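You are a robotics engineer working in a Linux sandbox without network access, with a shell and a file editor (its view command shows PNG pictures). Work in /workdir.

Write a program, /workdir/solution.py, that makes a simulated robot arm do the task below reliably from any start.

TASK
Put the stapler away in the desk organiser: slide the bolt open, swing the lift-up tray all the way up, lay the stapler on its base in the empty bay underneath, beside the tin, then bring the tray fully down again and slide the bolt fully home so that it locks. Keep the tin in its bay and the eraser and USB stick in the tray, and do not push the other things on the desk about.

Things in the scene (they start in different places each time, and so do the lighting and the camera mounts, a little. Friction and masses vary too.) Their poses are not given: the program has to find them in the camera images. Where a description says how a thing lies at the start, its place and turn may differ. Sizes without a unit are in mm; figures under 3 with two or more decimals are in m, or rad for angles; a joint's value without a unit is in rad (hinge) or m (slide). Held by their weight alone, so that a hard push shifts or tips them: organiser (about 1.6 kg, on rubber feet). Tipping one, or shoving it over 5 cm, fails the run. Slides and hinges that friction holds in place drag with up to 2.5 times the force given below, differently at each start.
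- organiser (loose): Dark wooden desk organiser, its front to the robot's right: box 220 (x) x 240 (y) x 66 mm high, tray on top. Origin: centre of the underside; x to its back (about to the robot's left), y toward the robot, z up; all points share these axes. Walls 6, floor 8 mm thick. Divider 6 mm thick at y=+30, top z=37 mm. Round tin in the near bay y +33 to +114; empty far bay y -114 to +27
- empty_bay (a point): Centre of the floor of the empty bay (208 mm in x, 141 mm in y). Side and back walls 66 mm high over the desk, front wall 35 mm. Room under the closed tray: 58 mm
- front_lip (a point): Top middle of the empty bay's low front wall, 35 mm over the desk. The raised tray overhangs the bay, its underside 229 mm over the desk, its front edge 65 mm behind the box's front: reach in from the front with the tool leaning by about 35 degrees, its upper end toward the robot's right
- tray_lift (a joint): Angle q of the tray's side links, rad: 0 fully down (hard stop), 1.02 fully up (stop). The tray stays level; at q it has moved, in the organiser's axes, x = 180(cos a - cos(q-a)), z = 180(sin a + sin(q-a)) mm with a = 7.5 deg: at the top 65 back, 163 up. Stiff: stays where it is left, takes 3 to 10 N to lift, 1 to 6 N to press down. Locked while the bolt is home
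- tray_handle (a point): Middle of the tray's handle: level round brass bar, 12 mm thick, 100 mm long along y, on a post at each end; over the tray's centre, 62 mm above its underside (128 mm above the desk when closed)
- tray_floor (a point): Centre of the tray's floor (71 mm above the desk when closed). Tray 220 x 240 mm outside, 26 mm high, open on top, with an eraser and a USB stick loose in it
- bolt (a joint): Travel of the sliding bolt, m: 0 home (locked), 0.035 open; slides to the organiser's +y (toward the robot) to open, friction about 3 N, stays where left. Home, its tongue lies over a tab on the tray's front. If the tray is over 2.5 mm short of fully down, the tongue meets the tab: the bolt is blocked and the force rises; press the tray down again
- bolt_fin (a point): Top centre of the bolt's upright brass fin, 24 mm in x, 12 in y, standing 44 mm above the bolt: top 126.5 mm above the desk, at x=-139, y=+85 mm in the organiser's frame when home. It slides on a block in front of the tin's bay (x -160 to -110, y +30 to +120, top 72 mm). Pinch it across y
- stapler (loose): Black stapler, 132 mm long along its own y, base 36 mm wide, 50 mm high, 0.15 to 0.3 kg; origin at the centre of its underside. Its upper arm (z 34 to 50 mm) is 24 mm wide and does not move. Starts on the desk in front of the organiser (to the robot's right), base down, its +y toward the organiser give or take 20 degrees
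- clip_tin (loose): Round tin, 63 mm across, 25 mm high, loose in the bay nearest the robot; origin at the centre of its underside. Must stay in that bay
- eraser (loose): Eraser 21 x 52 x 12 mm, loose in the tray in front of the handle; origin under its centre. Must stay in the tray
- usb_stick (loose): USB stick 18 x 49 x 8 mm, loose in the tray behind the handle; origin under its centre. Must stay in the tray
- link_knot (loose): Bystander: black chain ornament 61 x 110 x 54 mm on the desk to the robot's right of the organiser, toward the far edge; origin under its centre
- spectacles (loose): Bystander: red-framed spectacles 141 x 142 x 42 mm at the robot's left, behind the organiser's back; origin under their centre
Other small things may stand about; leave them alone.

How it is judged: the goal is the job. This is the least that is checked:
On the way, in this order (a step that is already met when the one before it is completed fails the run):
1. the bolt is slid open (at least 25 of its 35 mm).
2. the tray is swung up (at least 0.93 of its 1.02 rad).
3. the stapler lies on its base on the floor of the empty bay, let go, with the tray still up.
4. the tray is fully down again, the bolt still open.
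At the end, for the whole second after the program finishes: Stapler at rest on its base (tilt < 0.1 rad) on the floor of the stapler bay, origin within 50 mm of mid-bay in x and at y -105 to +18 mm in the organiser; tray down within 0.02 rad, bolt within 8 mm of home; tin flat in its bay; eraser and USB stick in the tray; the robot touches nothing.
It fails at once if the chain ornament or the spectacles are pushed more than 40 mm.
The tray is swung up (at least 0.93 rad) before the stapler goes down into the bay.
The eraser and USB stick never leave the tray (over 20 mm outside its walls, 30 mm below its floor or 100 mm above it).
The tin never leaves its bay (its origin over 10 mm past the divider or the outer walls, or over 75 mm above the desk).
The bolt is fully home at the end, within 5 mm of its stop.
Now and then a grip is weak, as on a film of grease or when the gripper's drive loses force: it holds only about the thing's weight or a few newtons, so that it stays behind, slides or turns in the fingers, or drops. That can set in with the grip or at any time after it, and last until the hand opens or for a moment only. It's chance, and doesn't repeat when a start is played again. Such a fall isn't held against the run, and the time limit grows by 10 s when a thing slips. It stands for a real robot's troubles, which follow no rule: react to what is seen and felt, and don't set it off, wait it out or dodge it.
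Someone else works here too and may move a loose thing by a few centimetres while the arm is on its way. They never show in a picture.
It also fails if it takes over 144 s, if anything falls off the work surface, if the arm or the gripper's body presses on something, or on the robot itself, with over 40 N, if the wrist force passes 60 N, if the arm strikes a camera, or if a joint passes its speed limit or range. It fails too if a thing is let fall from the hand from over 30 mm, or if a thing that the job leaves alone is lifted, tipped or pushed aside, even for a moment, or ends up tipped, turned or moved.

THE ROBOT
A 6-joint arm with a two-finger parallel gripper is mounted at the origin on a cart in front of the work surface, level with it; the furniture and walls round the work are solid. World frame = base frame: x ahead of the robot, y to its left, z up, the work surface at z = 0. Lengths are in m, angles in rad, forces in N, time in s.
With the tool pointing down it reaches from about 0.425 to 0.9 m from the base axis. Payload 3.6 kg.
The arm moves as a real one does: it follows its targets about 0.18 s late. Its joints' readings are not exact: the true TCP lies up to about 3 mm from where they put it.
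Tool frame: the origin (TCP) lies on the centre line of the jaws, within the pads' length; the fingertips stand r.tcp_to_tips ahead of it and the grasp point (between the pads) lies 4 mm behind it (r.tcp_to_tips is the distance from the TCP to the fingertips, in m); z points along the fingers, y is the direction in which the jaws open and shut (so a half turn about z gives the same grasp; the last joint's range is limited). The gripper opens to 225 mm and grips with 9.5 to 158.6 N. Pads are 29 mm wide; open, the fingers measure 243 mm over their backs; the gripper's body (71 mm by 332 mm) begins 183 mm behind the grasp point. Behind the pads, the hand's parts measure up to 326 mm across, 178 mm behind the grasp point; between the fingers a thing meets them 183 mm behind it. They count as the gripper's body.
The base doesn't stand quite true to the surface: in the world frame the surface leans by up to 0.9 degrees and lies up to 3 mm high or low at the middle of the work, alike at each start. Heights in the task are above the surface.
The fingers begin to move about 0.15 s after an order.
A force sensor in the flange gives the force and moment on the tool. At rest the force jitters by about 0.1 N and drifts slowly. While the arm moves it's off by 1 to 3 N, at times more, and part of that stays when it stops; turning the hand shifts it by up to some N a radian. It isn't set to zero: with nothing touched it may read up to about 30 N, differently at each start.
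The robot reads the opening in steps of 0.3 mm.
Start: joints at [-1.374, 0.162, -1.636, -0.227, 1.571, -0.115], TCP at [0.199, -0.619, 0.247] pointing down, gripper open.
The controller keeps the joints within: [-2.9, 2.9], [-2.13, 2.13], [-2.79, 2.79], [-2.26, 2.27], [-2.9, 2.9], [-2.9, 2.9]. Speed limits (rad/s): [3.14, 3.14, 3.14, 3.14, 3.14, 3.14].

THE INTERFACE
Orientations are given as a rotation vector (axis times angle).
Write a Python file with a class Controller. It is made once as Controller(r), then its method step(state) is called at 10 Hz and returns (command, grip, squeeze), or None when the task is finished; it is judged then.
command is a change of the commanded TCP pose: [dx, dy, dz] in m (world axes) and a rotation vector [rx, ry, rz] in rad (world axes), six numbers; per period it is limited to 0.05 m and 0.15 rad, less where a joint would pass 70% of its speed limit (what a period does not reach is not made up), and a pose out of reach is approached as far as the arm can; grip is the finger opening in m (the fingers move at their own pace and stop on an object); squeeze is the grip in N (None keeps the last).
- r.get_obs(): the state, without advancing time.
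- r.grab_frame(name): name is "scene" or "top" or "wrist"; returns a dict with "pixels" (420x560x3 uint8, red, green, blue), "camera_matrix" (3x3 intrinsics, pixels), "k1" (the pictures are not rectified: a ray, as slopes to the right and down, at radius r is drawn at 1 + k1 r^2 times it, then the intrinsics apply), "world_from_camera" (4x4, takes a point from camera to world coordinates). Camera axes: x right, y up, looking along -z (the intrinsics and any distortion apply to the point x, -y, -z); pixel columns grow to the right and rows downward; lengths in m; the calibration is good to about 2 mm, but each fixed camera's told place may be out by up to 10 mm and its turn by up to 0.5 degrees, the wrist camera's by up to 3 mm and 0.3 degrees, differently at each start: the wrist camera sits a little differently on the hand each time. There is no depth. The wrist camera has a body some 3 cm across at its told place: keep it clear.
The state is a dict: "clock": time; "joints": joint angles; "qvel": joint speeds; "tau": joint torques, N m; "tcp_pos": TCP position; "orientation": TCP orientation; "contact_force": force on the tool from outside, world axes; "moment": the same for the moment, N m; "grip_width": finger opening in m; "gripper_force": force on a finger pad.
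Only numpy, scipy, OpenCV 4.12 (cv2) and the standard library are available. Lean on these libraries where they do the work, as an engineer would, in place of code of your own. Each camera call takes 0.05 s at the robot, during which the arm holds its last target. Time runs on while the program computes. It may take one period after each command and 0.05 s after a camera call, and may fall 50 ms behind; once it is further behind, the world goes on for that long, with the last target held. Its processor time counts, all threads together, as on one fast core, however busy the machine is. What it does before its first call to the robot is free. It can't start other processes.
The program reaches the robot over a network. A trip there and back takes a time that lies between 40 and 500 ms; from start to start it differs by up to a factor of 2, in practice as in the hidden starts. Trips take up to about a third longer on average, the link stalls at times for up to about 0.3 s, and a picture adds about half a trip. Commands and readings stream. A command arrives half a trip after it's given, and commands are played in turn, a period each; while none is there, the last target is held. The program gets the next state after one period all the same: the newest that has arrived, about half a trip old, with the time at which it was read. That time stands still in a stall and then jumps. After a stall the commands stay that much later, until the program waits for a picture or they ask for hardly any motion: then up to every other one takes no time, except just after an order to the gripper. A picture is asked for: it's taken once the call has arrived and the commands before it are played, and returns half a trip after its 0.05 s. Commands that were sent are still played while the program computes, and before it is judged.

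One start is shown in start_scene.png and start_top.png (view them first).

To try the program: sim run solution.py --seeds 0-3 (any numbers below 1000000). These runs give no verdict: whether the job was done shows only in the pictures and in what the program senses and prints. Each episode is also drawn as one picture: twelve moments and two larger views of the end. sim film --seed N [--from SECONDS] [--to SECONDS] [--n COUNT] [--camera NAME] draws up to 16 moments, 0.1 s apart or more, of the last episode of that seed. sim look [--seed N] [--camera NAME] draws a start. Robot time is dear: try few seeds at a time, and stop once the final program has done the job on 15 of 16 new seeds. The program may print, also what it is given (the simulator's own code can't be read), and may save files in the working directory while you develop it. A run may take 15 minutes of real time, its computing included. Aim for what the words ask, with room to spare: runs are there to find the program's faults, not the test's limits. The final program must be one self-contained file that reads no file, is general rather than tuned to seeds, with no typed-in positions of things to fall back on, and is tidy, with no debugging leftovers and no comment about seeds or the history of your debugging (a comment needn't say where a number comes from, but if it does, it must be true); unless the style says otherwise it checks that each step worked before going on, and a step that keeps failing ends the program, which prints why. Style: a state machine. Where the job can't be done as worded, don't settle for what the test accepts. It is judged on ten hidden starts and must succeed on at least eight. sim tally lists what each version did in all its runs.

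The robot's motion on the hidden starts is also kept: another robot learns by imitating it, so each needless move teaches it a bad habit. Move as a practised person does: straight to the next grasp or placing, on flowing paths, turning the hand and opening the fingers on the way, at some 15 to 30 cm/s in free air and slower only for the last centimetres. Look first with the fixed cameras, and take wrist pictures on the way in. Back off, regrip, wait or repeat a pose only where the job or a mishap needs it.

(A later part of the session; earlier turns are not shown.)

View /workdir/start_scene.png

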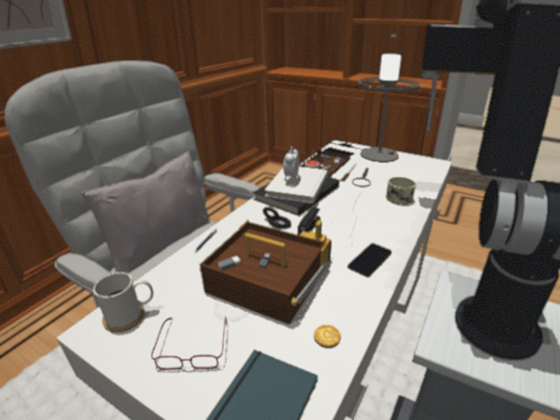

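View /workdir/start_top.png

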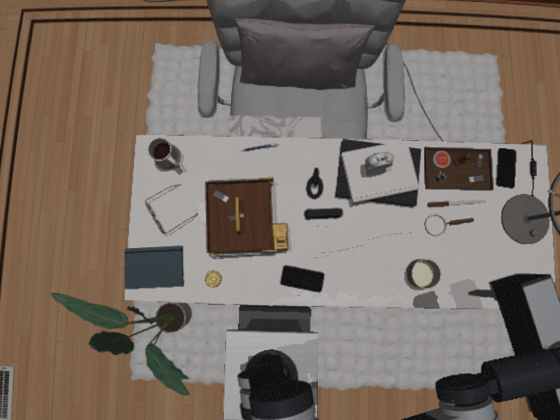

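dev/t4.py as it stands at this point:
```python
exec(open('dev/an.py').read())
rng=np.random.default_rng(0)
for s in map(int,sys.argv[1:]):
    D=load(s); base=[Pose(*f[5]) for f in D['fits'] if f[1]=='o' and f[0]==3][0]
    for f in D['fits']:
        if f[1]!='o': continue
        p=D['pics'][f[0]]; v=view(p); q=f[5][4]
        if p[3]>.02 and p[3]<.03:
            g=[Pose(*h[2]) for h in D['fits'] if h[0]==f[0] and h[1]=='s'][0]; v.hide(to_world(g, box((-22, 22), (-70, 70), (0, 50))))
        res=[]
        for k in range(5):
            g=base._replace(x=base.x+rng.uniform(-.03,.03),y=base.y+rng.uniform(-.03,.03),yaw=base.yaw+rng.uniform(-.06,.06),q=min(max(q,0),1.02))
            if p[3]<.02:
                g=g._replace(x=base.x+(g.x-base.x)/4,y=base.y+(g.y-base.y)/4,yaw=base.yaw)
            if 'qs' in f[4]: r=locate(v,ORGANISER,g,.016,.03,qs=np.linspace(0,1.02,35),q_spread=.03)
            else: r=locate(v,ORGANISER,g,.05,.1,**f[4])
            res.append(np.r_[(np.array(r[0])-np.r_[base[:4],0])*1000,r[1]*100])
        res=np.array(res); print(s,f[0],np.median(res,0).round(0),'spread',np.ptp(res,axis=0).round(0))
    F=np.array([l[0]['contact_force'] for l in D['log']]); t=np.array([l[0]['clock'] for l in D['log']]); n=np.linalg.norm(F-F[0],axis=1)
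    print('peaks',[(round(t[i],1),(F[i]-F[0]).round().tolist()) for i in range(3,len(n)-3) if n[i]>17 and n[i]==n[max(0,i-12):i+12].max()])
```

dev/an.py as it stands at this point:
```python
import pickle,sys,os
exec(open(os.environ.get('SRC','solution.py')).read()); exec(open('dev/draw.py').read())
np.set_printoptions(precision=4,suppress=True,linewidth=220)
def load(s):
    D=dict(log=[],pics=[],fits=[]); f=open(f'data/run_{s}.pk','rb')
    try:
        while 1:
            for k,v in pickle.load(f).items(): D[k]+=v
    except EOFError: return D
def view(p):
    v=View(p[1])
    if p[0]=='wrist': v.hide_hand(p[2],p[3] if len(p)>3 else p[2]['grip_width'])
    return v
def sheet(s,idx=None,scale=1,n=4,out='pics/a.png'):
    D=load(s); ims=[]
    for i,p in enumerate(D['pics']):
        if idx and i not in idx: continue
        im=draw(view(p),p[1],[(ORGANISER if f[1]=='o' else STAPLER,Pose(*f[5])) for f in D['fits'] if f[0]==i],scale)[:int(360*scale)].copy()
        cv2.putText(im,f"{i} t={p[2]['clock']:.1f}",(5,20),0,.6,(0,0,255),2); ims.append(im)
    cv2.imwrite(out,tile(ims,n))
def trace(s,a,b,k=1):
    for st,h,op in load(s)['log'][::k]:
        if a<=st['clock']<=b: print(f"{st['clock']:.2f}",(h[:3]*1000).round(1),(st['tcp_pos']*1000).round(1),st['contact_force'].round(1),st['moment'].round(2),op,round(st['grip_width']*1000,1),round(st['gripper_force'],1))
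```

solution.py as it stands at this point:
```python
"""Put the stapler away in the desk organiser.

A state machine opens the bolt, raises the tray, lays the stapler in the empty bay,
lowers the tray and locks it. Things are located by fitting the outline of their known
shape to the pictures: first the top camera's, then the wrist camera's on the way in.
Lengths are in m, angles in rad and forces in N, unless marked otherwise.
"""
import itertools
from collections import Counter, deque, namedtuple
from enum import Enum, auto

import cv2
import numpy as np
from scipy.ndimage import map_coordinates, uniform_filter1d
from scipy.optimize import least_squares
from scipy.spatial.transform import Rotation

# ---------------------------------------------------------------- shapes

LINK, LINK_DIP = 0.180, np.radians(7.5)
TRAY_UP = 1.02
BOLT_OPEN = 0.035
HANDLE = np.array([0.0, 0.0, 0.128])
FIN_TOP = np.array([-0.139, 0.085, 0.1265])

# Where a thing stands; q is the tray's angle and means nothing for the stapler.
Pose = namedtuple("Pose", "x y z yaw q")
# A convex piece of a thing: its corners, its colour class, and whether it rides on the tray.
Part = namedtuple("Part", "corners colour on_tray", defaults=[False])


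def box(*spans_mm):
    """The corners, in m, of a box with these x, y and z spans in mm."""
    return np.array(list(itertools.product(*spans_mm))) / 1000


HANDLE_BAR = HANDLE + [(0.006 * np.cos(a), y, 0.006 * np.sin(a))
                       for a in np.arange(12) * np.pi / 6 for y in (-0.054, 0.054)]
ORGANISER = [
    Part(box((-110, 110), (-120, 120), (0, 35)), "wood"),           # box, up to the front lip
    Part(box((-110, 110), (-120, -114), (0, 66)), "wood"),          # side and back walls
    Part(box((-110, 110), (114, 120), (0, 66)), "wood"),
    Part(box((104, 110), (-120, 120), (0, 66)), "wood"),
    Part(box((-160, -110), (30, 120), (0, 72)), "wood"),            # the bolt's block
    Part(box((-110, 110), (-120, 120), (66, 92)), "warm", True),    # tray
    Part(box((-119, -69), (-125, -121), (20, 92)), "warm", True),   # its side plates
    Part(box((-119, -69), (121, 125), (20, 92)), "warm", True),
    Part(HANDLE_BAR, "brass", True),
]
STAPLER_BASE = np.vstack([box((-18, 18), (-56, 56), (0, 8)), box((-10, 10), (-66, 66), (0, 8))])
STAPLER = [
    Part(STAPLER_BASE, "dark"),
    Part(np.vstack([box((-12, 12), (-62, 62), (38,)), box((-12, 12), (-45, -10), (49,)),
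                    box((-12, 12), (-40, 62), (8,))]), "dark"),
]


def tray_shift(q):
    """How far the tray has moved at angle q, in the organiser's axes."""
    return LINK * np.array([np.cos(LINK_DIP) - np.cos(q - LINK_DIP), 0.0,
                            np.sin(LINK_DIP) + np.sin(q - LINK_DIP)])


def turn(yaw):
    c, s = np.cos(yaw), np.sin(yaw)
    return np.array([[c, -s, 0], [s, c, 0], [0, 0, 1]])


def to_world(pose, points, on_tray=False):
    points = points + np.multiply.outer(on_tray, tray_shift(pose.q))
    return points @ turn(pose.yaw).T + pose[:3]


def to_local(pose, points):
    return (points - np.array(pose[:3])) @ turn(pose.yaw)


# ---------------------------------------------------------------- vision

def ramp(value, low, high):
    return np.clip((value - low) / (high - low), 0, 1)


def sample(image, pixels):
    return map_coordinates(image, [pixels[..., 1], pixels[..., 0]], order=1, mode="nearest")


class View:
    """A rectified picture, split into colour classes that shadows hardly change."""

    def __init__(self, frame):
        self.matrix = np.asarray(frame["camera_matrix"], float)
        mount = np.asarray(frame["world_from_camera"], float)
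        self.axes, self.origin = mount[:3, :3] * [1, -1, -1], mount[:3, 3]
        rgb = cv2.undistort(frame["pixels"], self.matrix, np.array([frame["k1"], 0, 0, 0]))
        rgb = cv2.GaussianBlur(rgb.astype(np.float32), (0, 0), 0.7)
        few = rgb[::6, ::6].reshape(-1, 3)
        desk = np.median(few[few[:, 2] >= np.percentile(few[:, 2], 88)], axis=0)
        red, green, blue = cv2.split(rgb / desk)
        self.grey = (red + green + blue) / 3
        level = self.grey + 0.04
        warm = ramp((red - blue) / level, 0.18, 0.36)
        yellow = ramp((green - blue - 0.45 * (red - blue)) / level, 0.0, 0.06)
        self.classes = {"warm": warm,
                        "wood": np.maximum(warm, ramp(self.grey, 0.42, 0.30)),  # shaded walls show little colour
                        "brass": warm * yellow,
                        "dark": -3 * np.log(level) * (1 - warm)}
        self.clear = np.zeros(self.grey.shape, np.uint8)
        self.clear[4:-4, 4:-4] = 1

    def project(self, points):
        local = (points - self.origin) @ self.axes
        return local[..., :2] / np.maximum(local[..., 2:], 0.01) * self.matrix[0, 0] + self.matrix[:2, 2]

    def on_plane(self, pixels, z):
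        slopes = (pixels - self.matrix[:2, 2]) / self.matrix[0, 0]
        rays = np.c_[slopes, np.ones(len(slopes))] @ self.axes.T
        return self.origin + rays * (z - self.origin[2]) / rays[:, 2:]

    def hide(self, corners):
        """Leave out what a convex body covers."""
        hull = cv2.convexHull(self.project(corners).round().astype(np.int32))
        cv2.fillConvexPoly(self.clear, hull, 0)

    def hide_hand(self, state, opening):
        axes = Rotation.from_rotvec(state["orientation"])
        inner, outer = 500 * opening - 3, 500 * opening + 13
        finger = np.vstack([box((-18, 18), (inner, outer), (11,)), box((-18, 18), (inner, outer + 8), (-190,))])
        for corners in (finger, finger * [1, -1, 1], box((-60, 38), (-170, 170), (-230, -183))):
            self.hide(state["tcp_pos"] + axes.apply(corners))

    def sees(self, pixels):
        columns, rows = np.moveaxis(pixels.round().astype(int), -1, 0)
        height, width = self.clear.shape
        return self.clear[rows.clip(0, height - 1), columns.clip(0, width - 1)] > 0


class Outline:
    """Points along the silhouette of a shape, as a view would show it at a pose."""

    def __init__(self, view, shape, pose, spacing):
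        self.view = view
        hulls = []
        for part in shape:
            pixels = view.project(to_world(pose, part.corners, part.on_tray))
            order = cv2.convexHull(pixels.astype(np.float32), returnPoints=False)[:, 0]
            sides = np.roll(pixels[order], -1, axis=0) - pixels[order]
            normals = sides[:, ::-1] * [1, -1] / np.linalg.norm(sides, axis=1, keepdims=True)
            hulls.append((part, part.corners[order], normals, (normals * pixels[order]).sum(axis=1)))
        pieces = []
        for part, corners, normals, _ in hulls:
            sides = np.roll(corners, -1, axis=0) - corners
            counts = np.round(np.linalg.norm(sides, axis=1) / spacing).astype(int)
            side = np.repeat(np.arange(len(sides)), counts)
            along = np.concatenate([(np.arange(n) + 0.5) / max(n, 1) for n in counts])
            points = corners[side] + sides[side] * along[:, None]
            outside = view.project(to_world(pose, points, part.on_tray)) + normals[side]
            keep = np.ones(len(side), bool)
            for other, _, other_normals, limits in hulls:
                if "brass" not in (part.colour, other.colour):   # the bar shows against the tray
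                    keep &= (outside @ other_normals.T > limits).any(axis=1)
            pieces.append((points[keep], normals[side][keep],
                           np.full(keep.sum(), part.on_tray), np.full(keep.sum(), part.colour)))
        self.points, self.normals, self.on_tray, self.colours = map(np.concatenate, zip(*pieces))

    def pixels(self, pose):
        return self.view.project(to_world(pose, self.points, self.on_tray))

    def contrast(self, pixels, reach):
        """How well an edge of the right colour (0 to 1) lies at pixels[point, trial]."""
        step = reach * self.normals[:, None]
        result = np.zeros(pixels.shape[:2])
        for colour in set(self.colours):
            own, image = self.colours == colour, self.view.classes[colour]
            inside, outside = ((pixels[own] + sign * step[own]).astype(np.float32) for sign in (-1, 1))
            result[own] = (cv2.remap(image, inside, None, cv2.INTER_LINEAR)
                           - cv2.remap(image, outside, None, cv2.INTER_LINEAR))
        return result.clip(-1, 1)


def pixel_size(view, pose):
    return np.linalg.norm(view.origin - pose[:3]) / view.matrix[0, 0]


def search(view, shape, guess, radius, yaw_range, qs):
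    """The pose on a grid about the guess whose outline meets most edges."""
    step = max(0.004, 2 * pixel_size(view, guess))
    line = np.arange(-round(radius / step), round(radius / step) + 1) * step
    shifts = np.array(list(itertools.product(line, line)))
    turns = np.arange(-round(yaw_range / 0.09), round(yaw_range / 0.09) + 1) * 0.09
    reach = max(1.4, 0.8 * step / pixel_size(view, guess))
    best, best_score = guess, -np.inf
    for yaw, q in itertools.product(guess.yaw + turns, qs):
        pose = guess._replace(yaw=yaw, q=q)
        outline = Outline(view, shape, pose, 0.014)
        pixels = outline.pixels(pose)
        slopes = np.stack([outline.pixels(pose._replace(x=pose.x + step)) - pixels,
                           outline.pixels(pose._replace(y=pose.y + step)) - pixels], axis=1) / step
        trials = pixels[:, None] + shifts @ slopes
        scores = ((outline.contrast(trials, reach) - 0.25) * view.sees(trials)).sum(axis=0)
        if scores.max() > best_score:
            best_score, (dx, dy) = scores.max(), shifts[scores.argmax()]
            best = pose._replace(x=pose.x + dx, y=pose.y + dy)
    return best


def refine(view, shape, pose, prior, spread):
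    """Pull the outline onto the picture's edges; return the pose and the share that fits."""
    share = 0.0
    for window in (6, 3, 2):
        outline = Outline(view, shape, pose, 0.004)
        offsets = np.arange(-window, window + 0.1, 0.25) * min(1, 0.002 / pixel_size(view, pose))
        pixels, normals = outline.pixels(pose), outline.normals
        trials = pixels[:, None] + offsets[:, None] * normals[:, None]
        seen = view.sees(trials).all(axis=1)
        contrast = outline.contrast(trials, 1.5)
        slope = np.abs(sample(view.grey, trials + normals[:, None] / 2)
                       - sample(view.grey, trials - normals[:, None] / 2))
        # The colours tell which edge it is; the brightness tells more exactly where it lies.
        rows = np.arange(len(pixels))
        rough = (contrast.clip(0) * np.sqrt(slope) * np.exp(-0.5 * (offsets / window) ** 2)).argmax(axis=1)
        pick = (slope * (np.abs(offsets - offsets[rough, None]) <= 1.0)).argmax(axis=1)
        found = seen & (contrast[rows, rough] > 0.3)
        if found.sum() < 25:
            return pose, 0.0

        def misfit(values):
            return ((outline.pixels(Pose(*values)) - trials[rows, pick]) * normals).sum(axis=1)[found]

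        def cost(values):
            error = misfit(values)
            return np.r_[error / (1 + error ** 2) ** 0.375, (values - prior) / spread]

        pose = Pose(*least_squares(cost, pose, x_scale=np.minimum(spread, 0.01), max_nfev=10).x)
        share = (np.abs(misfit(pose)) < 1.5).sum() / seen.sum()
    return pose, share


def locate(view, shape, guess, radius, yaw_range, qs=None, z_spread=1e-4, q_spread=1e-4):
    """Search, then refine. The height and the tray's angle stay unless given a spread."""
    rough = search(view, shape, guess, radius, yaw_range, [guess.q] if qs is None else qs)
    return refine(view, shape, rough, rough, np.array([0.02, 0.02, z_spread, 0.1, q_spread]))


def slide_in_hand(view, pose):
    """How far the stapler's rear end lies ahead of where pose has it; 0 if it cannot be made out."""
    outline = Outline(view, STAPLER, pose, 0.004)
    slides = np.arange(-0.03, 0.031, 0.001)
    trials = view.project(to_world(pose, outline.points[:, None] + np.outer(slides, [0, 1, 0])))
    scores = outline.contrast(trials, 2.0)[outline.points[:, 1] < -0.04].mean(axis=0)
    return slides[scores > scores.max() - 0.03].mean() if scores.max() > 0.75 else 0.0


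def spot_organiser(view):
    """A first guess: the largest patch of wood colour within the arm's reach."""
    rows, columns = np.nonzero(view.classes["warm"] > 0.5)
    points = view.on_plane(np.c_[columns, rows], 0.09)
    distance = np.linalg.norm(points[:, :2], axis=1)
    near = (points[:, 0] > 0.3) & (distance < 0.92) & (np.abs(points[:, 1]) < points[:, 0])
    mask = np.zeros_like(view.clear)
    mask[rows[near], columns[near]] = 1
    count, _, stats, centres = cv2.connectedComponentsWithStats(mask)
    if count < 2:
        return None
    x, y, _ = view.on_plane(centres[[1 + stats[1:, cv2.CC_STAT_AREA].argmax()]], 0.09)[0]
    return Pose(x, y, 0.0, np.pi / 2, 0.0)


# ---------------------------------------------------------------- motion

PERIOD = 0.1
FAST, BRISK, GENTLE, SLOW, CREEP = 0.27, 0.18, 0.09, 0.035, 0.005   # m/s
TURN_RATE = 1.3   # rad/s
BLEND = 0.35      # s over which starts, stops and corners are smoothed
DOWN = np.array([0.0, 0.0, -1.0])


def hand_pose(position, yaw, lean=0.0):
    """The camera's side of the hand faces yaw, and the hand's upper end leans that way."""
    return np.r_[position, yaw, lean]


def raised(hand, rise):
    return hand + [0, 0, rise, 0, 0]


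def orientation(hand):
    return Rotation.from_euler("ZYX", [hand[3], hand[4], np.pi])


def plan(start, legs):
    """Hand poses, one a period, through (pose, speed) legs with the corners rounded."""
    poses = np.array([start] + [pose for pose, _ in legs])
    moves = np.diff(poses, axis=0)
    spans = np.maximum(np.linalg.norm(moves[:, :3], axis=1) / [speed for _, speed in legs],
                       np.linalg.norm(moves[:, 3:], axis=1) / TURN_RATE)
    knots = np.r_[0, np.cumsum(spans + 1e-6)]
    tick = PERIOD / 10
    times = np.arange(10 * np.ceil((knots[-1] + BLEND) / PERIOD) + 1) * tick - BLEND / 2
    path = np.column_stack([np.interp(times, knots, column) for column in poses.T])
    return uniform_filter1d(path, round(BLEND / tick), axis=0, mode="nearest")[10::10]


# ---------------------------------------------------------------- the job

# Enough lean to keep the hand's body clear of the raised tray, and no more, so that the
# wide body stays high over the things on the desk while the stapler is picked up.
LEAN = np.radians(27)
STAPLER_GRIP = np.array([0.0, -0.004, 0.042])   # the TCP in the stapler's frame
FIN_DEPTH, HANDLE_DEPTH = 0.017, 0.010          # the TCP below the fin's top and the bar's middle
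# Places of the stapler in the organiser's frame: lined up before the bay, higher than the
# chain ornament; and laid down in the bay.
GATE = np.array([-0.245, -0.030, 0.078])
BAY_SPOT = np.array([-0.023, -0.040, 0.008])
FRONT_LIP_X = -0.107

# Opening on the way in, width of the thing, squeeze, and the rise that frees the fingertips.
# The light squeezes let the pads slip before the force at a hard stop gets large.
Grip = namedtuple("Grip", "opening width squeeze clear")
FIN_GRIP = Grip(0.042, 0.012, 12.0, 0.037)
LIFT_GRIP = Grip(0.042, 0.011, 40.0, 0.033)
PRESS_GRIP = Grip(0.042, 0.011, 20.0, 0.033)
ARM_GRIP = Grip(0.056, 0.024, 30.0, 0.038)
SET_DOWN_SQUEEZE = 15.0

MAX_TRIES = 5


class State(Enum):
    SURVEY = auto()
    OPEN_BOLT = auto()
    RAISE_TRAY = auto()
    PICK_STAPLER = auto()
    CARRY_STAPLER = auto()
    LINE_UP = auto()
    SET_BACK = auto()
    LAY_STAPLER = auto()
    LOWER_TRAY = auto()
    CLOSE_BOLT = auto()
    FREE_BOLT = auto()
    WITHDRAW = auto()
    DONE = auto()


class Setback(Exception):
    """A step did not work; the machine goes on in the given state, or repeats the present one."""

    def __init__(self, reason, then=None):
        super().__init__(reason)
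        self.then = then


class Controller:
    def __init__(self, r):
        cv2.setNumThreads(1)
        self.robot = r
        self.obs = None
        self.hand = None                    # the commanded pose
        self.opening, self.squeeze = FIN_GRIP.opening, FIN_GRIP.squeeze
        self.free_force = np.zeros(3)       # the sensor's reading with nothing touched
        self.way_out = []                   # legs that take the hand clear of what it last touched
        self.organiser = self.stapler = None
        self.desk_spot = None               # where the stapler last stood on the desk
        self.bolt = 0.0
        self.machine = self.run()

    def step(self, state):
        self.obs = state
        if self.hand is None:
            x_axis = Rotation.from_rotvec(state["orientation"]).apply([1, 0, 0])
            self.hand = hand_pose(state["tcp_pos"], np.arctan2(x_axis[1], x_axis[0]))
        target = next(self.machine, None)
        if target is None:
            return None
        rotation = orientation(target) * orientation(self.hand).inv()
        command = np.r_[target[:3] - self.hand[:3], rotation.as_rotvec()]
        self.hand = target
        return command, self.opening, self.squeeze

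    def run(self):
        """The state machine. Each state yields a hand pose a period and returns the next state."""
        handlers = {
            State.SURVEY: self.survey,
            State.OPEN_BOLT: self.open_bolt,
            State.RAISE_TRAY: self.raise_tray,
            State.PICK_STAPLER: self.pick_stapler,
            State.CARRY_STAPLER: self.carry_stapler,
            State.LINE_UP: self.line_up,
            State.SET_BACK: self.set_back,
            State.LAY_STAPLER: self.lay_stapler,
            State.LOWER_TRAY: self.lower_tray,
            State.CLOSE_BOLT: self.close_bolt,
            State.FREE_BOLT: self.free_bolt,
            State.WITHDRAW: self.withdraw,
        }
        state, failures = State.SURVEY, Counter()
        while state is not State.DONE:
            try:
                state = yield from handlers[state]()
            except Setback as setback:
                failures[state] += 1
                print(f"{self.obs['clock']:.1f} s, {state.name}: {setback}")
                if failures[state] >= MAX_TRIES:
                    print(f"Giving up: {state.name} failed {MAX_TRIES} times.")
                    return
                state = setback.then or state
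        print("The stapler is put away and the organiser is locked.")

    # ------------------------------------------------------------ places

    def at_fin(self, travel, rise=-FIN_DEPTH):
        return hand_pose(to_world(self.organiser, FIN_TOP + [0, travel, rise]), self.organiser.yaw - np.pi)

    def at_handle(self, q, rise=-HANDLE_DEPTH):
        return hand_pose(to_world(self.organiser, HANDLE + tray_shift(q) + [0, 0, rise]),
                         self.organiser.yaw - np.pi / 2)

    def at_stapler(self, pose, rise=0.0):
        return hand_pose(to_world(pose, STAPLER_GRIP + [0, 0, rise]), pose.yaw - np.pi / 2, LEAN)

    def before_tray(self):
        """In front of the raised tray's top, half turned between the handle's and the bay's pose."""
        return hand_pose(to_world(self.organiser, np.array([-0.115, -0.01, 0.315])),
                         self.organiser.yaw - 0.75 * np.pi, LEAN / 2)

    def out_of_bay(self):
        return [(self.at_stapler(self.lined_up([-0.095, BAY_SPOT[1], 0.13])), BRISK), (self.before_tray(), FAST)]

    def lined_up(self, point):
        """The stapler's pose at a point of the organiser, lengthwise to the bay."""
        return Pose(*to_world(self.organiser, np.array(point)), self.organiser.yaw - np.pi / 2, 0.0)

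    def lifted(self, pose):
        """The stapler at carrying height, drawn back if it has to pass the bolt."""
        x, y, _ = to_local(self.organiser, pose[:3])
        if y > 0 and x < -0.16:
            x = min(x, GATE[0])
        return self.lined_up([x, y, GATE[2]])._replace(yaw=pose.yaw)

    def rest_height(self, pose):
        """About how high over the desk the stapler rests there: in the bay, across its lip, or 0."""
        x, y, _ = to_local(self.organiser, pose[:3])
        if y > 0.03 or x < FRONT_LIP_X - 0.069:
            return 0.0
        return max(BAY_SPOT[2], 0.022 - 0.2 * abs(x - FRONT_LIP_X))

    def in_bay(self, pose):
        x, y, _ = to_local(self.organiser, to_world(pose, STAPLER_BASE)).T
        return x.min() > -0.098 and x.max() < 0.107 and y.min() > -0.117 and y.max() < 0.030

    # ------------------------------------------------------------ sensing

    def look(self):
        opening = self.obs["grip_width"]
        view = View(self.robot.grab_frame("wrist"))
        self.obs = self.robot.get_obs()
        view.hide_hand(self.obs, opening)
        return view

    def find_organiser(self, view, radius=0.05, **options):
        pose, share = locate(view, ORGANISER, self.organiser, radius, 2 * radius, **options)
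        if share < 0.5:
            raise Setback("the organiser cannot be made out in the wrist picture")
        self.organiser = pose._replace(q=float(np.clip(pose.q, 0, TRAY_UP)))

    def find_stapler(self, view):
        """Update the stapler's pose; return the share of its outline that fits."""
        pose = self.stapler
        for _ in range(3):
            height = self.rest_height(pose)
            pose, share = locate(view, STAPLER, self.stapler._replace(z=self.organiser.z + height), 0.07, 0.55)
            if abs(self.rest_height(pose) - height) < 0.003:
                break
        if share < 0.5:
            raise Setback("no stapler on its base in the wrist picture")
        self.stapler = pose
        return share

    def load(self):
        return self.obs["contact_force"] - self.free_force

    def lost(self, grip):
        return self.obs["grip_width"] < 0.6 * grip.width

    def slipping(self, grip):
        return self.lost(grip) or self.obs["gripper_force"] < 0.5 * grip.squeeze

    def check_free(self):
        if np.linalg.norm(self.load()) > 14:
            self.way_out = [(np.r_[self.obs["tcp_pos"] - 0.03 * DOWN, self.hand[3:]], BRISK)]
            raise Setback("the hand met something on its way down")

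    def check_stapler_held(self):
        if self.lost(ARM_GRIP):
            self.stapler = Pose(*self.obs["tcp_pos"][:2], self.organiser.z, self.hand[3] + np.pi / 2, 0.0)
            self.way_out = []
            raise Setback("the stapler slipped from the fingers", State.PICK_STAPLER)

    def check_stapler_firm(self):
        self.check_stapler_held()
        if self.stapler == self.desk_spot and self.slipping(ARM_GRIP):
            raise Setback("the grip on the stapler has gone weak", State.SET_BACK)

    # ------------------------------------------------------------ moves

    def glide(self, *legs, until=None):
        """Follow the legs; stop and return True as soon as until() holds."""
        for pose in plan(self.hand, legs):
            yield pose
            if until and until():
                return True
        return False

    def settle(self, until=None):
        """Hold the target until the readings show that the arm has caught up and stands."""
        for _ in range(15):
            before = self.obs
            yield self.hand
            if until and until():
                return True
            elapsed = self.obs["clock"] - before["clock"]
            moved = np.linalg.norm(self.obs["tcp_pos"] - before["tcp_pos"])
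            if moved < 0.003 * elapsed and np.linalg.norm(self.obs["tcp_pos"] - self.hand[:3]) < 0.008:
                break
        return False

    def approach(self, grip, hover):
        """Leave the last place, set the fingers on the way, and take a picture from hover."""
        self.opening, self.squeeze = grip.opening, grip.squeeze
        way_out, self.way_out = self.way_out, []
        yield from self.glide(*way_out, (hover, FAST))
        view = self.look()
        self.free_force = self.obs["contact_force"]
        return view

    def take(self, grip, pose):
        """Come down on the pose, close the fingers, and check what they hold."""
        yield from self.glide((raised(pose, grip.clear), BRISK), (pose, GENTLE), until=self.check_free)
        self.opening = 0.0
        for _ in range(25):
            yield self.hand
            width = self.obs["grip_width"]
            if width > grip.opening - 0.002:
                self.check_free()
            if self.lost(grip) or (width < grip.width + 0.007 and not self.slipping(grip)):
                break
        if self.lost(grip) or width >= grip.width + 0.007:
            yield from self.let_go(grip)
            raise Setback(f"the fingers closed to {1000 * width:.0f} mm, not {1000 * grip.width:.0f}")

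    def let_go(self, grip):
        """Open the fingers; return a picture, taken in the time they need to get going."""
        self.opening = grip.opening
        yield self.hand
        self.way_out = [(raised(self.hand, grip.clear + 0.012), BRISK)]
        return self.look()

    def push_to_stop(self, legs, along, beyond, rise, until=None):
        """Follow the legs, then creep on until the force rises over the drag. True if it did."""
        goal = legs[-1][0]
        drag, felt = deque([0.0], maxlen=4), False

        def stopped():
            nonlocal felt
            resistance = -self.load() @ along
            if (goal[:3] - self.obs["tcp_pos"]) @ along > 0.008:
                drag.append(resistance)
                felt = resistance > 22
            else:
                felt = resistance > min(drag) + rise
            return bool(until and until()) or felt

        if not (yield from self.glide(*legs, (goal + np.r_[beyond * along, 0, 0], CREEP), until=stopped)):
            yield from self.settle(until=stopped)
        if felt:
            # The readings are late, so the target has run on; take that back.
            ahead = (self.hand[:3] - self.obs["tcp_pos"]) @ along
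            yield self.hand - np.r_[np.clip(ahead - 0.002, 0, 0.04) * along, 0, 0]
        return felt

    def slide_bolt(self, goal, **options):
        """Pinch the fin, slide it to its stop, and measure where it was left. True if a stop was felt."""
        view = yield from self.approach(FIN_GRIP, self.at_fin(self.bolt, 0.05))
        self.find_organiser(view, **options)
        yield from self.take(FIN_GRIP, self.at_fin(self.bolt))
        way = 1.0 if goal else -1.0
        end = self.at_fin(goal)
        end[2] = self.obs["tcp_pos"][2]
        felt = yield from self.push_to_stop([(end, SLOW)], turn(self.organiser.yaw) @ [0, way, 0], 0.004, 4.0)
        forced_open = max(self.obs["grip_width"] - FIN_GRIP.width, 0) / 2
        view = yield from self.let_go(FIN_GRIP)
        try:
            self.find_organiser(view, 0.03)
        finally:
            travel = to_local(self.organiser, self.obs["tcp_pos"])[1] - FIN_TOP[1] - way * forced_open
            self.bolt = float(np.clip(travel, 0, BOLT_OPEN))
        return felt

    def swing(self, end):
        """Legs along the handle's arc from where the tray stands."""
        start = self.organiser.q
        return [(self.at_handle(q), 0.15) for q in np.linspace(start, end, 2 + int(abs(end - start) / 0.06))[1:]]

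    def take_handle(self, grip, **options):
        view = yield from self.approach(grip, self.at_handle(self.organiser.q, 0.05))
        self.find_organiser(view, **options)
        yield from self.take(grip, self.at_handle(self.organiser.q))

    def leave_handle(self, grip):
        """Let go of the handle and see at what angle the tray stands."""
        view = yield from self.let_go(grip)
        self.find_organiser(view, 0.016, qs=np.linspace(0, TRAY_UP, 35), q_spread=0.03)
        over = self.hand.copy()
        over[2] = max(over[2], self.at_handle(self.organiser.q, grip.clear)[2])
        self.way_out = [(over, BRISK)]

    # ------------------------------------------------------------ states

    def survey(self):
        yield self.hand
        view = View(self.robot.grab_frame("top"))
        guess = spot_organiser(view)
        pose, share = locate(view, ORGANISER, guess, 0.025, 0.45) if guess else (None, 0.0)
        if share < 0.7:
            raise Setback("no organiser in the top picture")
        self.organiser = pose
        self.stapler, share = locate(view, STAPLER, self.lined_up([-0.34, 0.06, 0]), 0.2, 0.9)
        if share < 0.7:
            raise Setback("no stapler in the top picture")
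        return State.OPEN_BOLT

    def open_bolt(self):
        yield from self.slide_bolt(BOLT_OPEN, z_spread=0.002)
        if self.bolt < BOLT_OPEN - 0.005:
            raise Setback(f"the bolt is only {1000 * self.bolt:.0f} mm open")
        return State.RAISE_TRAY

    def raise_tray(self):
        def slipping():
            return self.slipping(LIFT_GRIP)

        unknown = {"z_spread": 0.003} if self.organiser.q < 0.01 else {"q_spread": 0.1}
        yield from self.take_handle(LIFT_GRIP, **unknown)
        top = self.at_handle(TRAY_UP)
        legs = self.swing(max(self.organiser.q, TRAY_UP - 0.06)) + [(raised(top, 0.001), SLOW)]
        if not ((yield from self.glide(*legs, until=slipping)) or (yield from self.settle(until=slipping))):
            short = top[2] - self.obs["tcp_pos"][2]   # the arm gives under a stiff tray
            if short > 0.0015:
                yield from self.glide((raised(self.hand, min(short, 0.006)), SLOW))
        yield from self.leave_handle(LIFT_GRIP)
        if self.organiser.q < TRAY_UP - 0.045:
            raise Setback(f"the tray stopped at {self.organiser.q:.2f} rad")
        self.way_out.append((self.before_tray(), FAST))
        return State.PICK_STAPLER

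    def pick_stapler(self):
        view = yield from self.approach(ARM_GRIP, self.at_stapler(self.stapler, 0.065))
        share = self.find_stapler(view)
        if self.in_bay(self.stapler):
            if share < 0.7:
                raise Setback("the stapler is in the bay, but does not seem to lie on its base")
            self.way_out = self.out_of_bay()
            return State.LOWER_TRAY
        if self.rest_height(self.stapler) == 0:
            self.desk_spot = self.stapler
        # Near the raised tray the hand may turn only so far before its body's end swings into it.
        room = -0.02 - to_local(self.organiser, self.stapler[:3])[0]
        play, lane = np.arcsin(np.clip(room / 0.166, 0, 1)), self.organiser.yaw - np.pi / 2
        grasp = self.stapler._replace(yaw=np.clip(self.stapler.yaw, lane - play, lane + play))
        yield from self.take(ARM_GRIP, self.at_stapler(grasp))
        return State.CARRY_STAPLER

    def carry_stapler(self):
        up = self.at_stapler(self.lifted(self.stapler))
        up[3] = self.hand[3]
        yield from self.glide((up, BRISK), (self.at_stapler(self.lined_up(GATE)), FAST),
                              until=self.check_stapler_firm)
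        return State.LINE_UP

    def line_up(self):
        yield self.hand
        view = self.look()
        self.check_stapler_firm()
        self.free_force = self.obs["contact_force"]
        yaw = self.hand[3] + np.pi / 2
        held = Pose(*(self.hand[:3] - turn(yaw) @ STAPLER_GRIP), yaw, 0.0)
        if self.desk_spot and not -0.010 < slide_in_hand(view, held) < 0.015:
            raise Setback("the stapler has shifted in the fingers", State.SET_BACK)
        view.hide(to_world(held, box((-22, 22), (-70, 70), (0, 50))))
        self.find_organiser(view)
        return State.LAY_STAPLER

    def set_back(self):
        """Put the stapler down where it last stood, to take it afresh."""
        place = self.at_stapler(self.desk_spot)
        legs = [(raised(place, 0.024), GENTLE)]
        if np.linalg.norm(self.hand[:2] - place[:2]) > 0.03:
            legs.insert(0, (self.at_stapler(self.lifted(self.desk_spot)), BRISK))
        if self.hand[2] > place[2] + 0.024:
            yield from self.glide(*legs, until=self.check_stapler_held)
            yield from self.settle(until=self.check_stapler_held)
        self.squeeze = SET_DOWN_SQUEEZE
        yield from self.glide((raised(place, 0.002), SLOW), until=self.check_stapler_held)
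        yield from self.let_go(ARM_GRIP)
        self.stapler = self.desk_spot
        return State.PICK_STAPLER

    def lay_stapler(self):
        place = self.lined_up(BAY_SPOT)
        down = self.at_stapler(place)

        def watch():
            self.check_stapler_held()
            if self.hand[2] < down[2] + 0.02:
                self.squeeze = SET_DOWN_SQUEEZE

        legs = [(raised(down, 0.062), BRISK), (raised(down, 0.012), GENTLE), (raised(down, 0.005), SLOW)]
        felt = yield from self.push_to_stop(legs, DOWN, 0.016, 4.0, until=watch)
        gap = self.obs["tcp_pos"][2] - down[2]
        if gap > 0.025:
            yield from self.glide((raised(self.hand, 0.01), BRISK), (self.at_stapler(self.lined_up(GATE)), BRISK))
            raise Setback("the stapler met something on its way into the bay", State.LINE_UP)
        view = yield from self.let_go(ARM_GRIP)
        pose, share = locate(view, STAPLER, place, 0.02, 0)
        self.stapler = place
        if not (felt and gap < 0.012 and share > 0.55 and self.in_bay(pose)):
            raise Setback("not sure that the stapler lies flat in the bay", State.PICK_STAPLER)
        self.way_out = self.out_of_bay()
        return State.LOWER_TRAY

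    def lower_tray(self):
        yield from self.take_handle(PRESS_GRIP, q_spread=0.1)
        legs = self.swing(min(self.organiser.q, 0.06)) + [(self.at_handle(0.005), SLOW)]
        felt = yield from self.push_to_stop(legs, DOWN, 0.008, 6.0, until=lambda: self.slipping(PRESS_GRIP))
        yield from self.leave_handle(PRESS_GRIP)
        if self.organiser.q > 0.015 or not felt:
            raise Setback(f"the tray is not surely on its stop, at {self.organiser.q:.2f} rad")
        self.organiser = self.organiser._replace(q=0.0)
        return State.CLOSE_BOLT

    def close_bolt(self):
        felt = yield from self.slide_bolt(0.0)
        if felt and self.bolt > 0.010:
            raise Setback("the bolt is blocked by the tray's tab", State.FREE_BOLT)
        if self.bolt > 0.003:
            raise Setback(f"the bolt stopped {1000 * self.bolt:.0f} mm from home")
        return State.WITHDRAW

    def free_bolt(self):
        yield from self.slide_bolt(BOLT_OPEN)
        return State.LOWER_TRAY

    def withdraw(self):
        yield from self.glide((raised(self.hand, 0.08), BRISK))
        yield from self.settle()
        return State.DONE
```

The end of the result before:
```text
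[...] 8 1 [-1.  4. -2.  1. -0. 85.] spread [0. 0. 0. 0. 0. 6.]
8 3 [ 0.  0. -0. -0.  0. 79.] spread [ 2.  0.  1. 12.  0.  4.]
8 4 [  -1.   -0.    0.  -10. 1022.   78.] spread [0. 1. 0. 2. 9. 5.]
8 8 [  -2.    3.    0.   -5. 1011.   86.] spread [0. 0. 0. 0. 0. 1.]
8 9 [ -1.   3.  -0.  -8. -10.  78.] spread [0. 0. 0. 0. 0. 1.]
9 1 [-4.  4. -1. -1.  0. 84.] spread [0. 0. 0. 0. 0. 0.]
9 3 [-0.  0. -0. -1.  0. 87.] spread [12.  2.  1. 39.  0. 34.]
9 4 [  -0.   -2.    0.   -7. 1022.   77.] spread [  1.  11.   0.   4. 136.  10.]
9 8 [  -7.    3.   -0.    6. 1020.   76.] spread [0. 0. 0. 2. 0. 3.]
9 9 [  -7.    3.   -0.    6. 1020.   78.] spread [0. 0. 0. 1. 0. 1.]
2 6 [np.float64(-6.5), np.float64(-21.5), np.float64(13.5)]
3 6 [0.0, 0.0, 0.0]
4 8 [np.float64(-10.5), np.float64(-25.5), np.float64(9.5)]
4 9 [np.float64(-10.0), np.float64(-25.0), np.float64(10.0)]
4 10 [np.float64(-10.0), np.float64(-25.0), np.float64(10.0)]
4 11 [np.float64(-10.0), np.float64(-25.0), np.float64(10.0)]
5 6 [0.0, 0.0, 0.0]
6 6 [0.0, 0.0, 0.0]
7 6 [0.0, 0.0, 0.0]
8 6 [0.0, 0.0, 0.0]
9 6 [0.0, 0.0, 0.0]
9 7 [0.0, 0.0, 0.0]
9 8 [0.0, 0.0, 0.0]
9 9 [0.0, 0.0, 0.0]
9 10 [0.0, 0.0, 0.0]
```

```bash
cd /workdir; python3 - <<'E'
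s=open('dev/p1.py').read()
s=s.replace("for window in (6, 3, 2):","for window, robustness in ((7, 0.15), (5, 0.25), (3, 0.375), (2, 0.375)):")
s=s.replace("(1 + error ** 2) ** 0.375","(1 + error ** 2) ** robustness")
s=s.replace('''    trials = view.project(to_world(pose, outline.points[:, None] + np.outer(slides, [0, 1, 0])))
    scores = outline.contrast(trials, 2.0)[outline.points[:, 1] < -0.04].mean(axis=0)
''','''    shifts = np.array(list(itertools.product(np.arange(-0.006, 0.007, 0.002), slides, [0])))
    trials = view.project(to_world(pose, outline.points[:, None] + shifts))
    scores = outline.contrast(trials, 2.0)[outline.points[:, 1] < -0.04].mean(axis=0)
''').replace("return slides[scores > scores.max() - 0.03].mean()","return shifts[scores > scores.max() - 0.03, 1].mean()")
open('dev/p1.py','w').write(s)
s=open('dev/p2.py').read()
s=s.replace('''        yaw = self.hand[3] + np.pi / 2
        held = Pose(*(self.hand[:3] - turn(yaw) @ STAPLER_GRIP), yaw, 0.0)
''','''        held = self.held_stapler()
''')
s=s.replace('''            self.stapler = Pose(*self.obs["tcp_pos"][:2], self.organiser.z, self.hand[3] + np.pi / 2, 0.0)
''','''            self.stapler = self.held_stapler()._replace(z=self.organiser.z)
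''')
s=s.replace('''    def load(self):''','''    def held_stapler(self):
        """Where the readings put a stapler that sits in the fingers as it was taken."""
        yaw = heading(self.obs) + np.pi / 2
        return Pose(*(self.obs["tcp_pos"] - turn(yaw) @ STAPLER_GRIP), yaw, 0.0)

    def load(self):''')
s=s.replace('''            x_axis = Rotation.from_rotvec(state["orientation"]).apply([1, 0, 0])
            self.hand = hand_pose(state["tcp_pos"], np.arctan2(x_axis[1], x_axis[0]))
''','''            self.hand = hand_pose(state["tcp_pos"], heading(state))
''')
s=s.replace('''def raised(hand, rise):''','''def heading(state):
    """The hand's yaw as the robot reads it."""
    x, y, _ = Rotation.from_rotvec(state["orientation"]).apply([1, 0, 0])
    return np.arctan2(y, x)


def raised(hand, rise):''')
open('dev/p2.py','w').write(s)
E
cat dev/p1.py dev/p2.py > solution.py
OPENBLAS_NUM_THREADS=1 python3 dev/t4.py 2 3 4 5 6 7 8 9 | grep -v peaks; python3 - <<'E'
exec(open('/workdir/dev/an.py').read())
for s in range(2,10):
    D=load(s); offs=[]
    for p in D['pics'][1:]:
        offs.append(Rotation.from_rotvec(p[2]['orientation']).inv().apply(p[1]['world_from_camera'][:3,3]-p[2]['tcp_pos']))
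    print('cam offset dev',(np.linalg.norm(offs-np.median(offs,0),axis=1)*1000).round(1))
    for f in D['fits']:
        p=D['pics'][f[0]]
        if f[1]=='s' and f[2][2]>.04:
            yaw=heading(p[2])+np.pi/2; g=Pose(*(p[2]['tcp_pos']-turn(yaw)@[0,-.004,.04]),yaw,0); v=view(p); print(s,f[0],[float(round(1000*slide_in_hand(v,Pose(*to_world(g,np.array([0,d,0])),g.yaw,0)),1)) for d in (0,.015,-.02)])
E
```

```text
2 0 [ 14.   6.   0.  -5.   0. 100.] spread [0. 0. 0. 0. 0. 0.]
2 1 [ 1.  6.  1.  4.  0. 89.] spread [0. 0. 0. 0. 0. 0.]
2 2 [-0.  6.  0.  4.  0. 83.] spread [0. 0. 0. 0. 0. 3.]
2 3 [ 0. -0.  1.  1.  0. 77.] spread [0. 0. 0. 0. 0. 0.]
2 4 [  -1.   -6.    0.   -3. 1055.   71.] spread [0. 0. 0. 0. 1. 0.]
2 6 [   1.   10.    0.  -14. 1020.   78.] spread [0. 0. 0. 1. 0. 0.]
2 8 [  -0.    0.    0.    1. 1024.   78.] spread [0. 0. 0. 0. 0. 2.]
2 9 [ 0.  2.  0. -2. -6. 82.] spread [0. 0. 0. 0. 0. 2.]
2 10 [-0.  8. -0. -2. -0. 75.] spread [0. 0. 0. 0. 0. 2.]
2 11 [-1.  8.  0. -5.  0. 88.] spread [0. 0. 0. 0. 0. 0.]
3 0 [  1.  -6.   0.  -8.  -0. 100.] spread [0. 0. 0. 0. 0. 0.]
3 1 [-1.  2. -0. -6.  0. 98.] spread [0. 0. 0. 0. 0. 0.]
3 2 [-2.  3.  0. -0.  0. 85.] spread [0. 0. 0. 0. 0. 2.]
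3 3 [-0. -0.  1.  1.  0. 83.] spread [0. 0. 0. 0. 0. 0.]
3 4 [  -1.   -5.    0.   -4. 1052.   65.] spread [0. 0. 0. 0. 1. 0.]
3 6 [  -7.    7.   -0.   27. 1020.   81.] spread [0. 0. 0. 3. 0. 2.]
3 8 [  -1.    3.    0.   -2. 1018.   83.] spread [0. 0. 0. 0. 0. 1.]
3 9 [-1.  3. -0. -4. -5. 78.] spread [0. 0. 0. 0. 0. 1.]
3 10 [-3.  6.  0. -5.  0. 78.] spread [0. 0. 0. 0. 0. 3.]
3 11 [-3.  6.  0. -5.  0. 82.] spread [0. 0. 0. 0. 0. 1.]
4 0 [ -6.   5.  -0. -22.  -0.  99.] spread [0. 0. 0. 0. 0. 0.]
4 1 [-1.  4. -3.  3. -0. 84.] spread [0. 0. 0. 0. 0. 1.]
4 2 [-3.  4.  0.  2.  0. 85.] spread [0. 0. 0. 0. 0. 0.]
4 3 [-0.  0. -0. -2.  0. 85.] spread [0. 0. 0. 0. 0. 0.]
4 4 [  -0.   -1.    0.   -4. 1023.   73.] spread [0. 0. 0. 0. 0. 0.]
4 8 [  -4.    9.    0.    6. 1020.   83.] spread [0. 0. 0. 1. 0. 0.]
4 9 [  -4.    9.    0.    7. 1020.   82.] spread [0. 0. 0. 1. 0. 1.]
4 10 [  -4.    9.    0.    7. 1020.   82.] spread [0. 0. 0. 1. 0. 2.]
4 11 [  -4.    8.    0.    7. 1020.   81.] spread [0. 0. 0. 0. 0. 1.]
5 0 [  0.   4.  -0. -14.  -0.  99.] spread [0. 0. 0. 0. 0. 0.]
5 1 [-4.  3. -3.  2. -0. 83.] spread [0. 0. 0. 0. 0. 0.]
5 2 [-5.  3.  0.  2.  0. 84.] spread [0. 0. 0. 0. 0. 0.]
5 3 [ 0. -0.  0. -0.  0. 78.] spread [0. 0. 0. 1. 0. 1.]
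5 4 [  -1.   -2.    0.   -7. 1028.   76.] spread [0. 0. 0. 0. 0. 1.]
5 6 [  -6.    5.   -0.   -4. 1020.   83.] spread [0. 0. 0. 1. 0. 0.]
5 8 [  -1.    1.    0.   -5. 1009.   87.] spread [0. 0. 0. 0. 0. 1.]
5 9 [-1.  0. -0. -7. -8. 82.] spread [0. 0. 0. 0. 0. 0.]
5 10 [-6.  2. -0. -7.  0. 72.] spread [0. 0. 0. 0. 0. 3.]
5 11 [ -7.   2.  -0. -12.   0.  86.] spread [0. 0. 0. 0. 0. 1.]
6 0 [ 2. -2.  0.  8. -0. 98.] spread [0. 0. 0. 0. 0. 1.]
6 1 [-1.  5. -0.  4.  0. 95.] spread [0. 0. 0. 0. 0. 0.]
6 2 [-2.  5. -0.  3.  0. 85.] spread [0. 0. 0. 0. 0. 1.]
6 3 [-0.  0.  0.  0.  0. 77.] spread [0. 0. 0. 0. 0. 2.]
6 4 [  -0.   -1.    0.   -6. 1022.   74.] spread [0. 1. 0. 1. 5. 1.]
6 6 [  -4.    7.    0.    6. 1019.   80.] spread [0. 0. 0. 1. 0. 1.]
6 8 [  -1.    2.    0.   -3. 1011.   84.] spread [0. 0. 0. 0. 0. 1.]
6 9 [-0.  1. -0. -5. -9. 80.] spread [0. 0. 0. 0. 0. 0.]
6 10 [-3.  5. -0. -3. -0. 75.] spread [0. 0. 0. 0. 0. 3.]
6 11 [-4.  5.  0. -8.  0. 84.] spread [0. 0. 0. 0. 0. 1.]
7 0 [ 5.  1. -0. -6. -0. 99.] spread [0. 0. 0. 0. 0. 0.]
7 1 [-1.  4. -1.  2.  0. 88.] spread [0. 0. 0. 0. 0. 0.]
7 2 [-1.  4. -0.  3.  0. 78.] spread [0. 0. 0. 0. 0. 1.]
7 3 [ 0. -0. -0.  0.  0. 79.] spread [0. 0. 0. 0. 0. 1.]
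7 4 [   0.    1.    0.   -4. 1016.   76.] spread [0. 1. 0. 1. 4. 2.]
7 6 [  -3.    8.    0.    6. 1016.   87.] spread [0. 0. 0. 1. 0. 1.]
7 8 [  -0.    3.    0.    1. 1009.   91.] spread [0. 0. 0. 0. 0. 1.]
7 9 [ 0.  3. -0. -1. -9. 82.] spread [0. 0. 0. 0. 0. 2.]
7 10 [-2.  7. -0. -1. -0. 76.] spread [0. 0. 0. 0. 0. 2.]
7 11 [-2.  7. -0. -1. -0. 85.] spread [0. 0. 0. 0. 0. 1.]
8 0 [  2.  -4.   0.  -6.  -0. 100.] spread [0. 0. 0. 0. 0. 0.]
8 1 [-1.  4. -2.  0. -0. 84.] spread [0. 0. 0. 1. 0. 0.]
8 2 [-1.  3. -0.  3.  0. 83.] spread [0. 0. 0. 0. 0. 1.]
8 3 [  2.   0.  -1. -13.   0.  82.] spread [0. 0. 0. 1. 0. 2.]
8 4 [  -1.   -1.    0.   -9. 1026.   78.] spread [0. 0. 0. 0. 1. 1.]
8 6 [  -3.    9.    0.   -8. 1020.   89.] spread [0. 0. 0. 1. 0. 3.]
8 8 [  -2.    3.    0.   -5. 1011.   85.] spread [0. 0. 0. 0. 0. 1.]
8 9 [ -1.   3.  -0.  -8. -10.  79.] spread [0. 0. 0. 0. 0. 0.]
8 10 [-3.  6. -0. -8. -0. 75.] spread [0. 0. 0. 0. 0. 1.]
8 11 [ -3.   6.  -0. -11.  -0.  85.] spread [0. 0. 0. 0. 0. 0.]
9 0 [ 13.   7.  -0. -12.  -0. 100.] spread [0. 0. 0. 0. 0. 0.]
9 1 [-4.  4. -1. -1.  0. 84.] spread [0. 0. 0. 0. 0. 0.]
9 2 [-5.  3. -0.  1.  0. 79.] spread [0. 0. 0. 0. 0. 0.]
9 3 [-0.  0. -0. -1.  0. 87.] spread [12.  2.  1. 39.  0. 35.]
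9 4 [  -0.   -2.    0.   -7. 1023.   77.] spread [ 1.  5.  0.  4. 97.  8.]
9 6 [  -7.    3.   -0.    9. 1020.   80.] spread [0. 0. 0. 0. 0. 3.]
9 7 [  -7.    3.   -0.    6. 1020.   77.] spread [0. 0. 0. 1. 0. 1.]
9 8 [  -7.    3.   -0.    7. 1020.   76.] spread [0. 0. 0. 1. 0. 2.]
9 9 [  -7.    3.   -0.    6. 1020.   75.] spread [0. 0. 0. 1. 0. 2.]
9 10 [  -7.    3.   -0.    6. 1020.   78.] spread [0. 0. 0. 1. 0. 2.]
cam offset dev [ 8.2  0.2  8.4  2.6 20.   7.   0.8  9.6  1.3  9.1  1.1]
2 6 [-5.2, -20.2, 14.8]
cam offset dev [ 7.6  1.8  8.9  2.  21.  11.   0.2 11.6  0.2  7.9  0.1]
3 6 [0.0, 0.0, 0.0]
cam offset dev [ 3.5  5.  12.4  6.7 22.3  5.5 12.1  6.2  4.4  4.4  4.4]
4 8 [-9.0, -24.0, 11.0]
4 9 [-7.8, -22.8, 12.2]
4 10 [-7.8, -22.8, 12.2]
4 11 [-7.8, -22.8, 12.2]
cam offset dev [ 6.8  0.5  7.3  2.8 20.1  8.2  0.7 11.7  0.9  8.3  0.1]
5 6 [-2.0, -17.5, 18.0]
cam offset dev [ 6.1  1.5  8.3  1.8 17.1  9.   0.2 11.3  0.3  7.1  0.2]
6 6 [0.0, 0.0, 0.0]
cam offset dev [ 7.2  2.  11.3  2.  11.2  5.3  0.5 10.9  0.7  8.3  0.4]
7 6 [-4.5, -19.5, 15.5]
cam offset dev [11.   1.3  8.3  2.  20.3  7.9  0.6 10.5  0.7  7.1  0.3]
8 6 [-1.4, -16.4, 18.6]
cam offset dev [ 3.2  7.4  6.4  7.7 20.9  0.9  0.9  0.7  0.6  0.7]
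9 6 [0.0, 0.0, 0.0]
9 7 [0.0, 0.0, 0.0]
9 8 [0.0, 0.0, 0.0]
9 9 [0.0, 0.0, 0.0]
9 10 [0.0, 0.0, 0.0]
```

```bash
cd /workdir; python3 - <<'E'
s=open('dev/p1.py').read()
old=s[s.index("    def hide_hand("):s.index("    def sees(")]
new='''    def hand(self):
        """For a wrist picture: the TCP's position and orientation at the moment it was taken."""
        axes = Rotation.from_matrix(self.axes) * CAMERA_TURN.inv()
        return self.origin - axes.apply(CAMERA_PLACE), axes

    def hide_hand(self, opening):
        tcp, axes = self.hand()
        inner, outer = 500 * opening - 3, 500 * opening + 13
        finger = np.vstack([box((-18, 18), (inner, outer), (11,)), box((-18, 18), (inner, outer + 8), (-190,))])
        for corners in (finger, finger * [1, -1, 1], box((-60, 38), (-170, 170), (-230, -183))):
            self.hide(tcp + axes.apply(corners))

'''
s=s.replace(old,new)
s=s.replace('''def ramp(value''','''# The wrist camera in the tool frame, with axes right, down and ahead.
CAMERA_PLACE = np.array([0.0853, -0.0026, -0.2864])
CAMERA_TURN = Rotation.from_euler("YZ", [-11.84, 90], degrees=True)


def ramp(value''').replace("vision\n\n# The","vision\n\n# The")
s=s.replace('''    turns = np.arange(-round(yaw_range / 0.09), round(yaw_range / 0.09) + 1) * 0.09
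''','''    yaw_step = min(0.09, 2 * step / max(np.abs(part.corners).max() for part in shape))
    turns = np.arange(-round(yaw_range / yaw_step), round(yaw_range / yaw_step) + 1) * yaw_step
''')
s=s.replace('''    slides = np.arange(-0.03, 0.031, 0.001)
    shifts = np.array(list(itertools.product(np.arange(-0.006, 0.007, 0.002), slides, [0])))''','''    shifts = np.array(list(itertools.product(range(-4, 5, 2), range(-30, 31), [0]))) / 1000''')
open('dev/p1.py','w').write(s)
s=open('dev/p2.py').read()
s=s.replace("view.hide_hand(self.obs, opening)","view.hide_hand(opening)")
old=s[s.index("    def held_stapler("):s.index("    def load(")]
s=s.replace(old,"")
s=s.replace('''def heading(state):
    """The hand's yaw as the robot reads it."""
    x, y, _ = Rotation.from_rotvec(state["orientation"]).apply([1, 0, 0])
''','''def heading(axes):
    """The yaw of a hand with this orientation."""
    x, y, _ = axes.apply([1, 0, 0])
''')
s=s.replace("heading(state))",'heading(Rotation.from_rotvec(state["orientation"])))')
s=s.replace('''class State(Enum):''','''def held_stapler(tcp, axes):
    """The pose of a stapler that sits in the fingers as it was taken."""
    yaw = heading(axes) + np.pi / 2
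    return Pose(*(tcp - turn(yaw) @ STAPLER_GRIP), yaw, 0.0)


class State(Enum):''')
s=s.replace("self.stapler = self.held_stapler()._replace(z=self.organiser.z)",'self.stapler = held_stapler(self.obs["tcp_pos"], Rotation.from_rotvec(self.obs["orientation"]))')
s=s.replace("held = self.held_stapler()","held = held_stapler(*view.hand())")
s=s.replace('''travel = to_local(self.organiser, self.obs["tcp_pos"])[1]''','''travel = to_local(self.organiser, view.hand()[0])[1]''')
s=s.replace('''        view = yield from self.approach(ARM_GRIP, self.at_stapler(self.stapler, 0.065))
''','''        self.stapler = self.stapler._replace(z=self.organiser.z + self.rest_height(self.stapler))
        view = yield from self.approach(ARM_GRIP, self.at_stapler(self.stapler, 0.065))
''')
open('dev/p2.py','w').write(s)
E
sed -i "s/v.hide_hand(p\[2\],p\[3\] if len(p)>3 else p\[2\]\['grip_width'\])/v.hide_hand(p[3])/" dev/an.py
cat dev/p1.py dev/p2.py > solution.py
OPENBLAS_NUM_THREADS=1 python3 dev/t4.py 2 3 4 5 6 7 8 9 | grep -v peaks | grep -v "spread \[0. [01]. 0. [0-3]. [0-5]\."; python3 - <<'E'
exec(open('/workdir/dev/an.py').read())
for s in range(2,10):
    D=load(s); p=D['pics'][-1]; t,a=view(p).hand(); print('hand',(t-p[2]['tcp_pos'])*1000,(a*Rotation.from_rotvec(p[2]['orientation']).inv()).as_rotvec())
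    for f in D['fits']:
        p=D['pics'][f[0]]
        if f[1]=='s' and f[2][2]>.04:
            v=view(p); g=held_stapler(*v.hand()); g=g._replace(z=g.z+.002); print(s,f[0],[float(round(1000*slide_in_hand(v,Pose(*to_world(g,np.array([0,d,0])),g.yaw,0)),1)) for d in (0,.015,-.02)])
E
```

```text
9 4 [  -0.   -2.    0.   -7. 1022.   77.] spread [ 1.  5.  0.  4. 97.  9.]
hand [-0.5968 -0.3083  0.0922] [-0.001   0.0005 -0.0006]
2 6 [2.0, -13.0, 22.0]
hand [-0.056  -0.0948  0.1118] [-0.0004  0.0005 -0.0006]
3 6 [0.0, 0.0, 0.0]
hand [-3.1227 -6.9417 -0.795 ] [0.0001 0.0024 0.0284]
4 8 [-0.2, -15.2, 19.8]
4 9 [0.0, -15.0, 20.0]
4 10 [0.2, -14.8, 20.2]
4 11 [-0.2, -14.8, 19.8]
hand [ 0.2665 -0.1875  0.912 ] [-0.0005 -0.0011  0.0008]
5 6 [0.5, -14.5, 20.5]
hand [-0.0098 -0.1645  0.1575] [-0.0005  0.0004 -0.0007]
6 6 [0.3, -14.7, 20.3]
hand [ 0.0233 -0.1883  0.636 ] [-0.0005 -0.0006 -0.0009]
7 6 [1.0, -14.0, 21.0]
hand [ 0.1137 -0.3989  0.609 ] [-0.0008 -0.0006 -0.0009]
8 6 [1.5, -13.5, 21.5]
hand [-7.986  -3.2619  0.2034] [0.0004 0.0013 0.0022]
9 6 [2.0, -13.0, 22.0]
9 7 [2.5, -12.5, 22.5]
9 8 [2.5, -12.5, 22.5]
9 9 [2.5, -12.5, 22.5]
9 10 [2.5, -12.5, 22.5]
```

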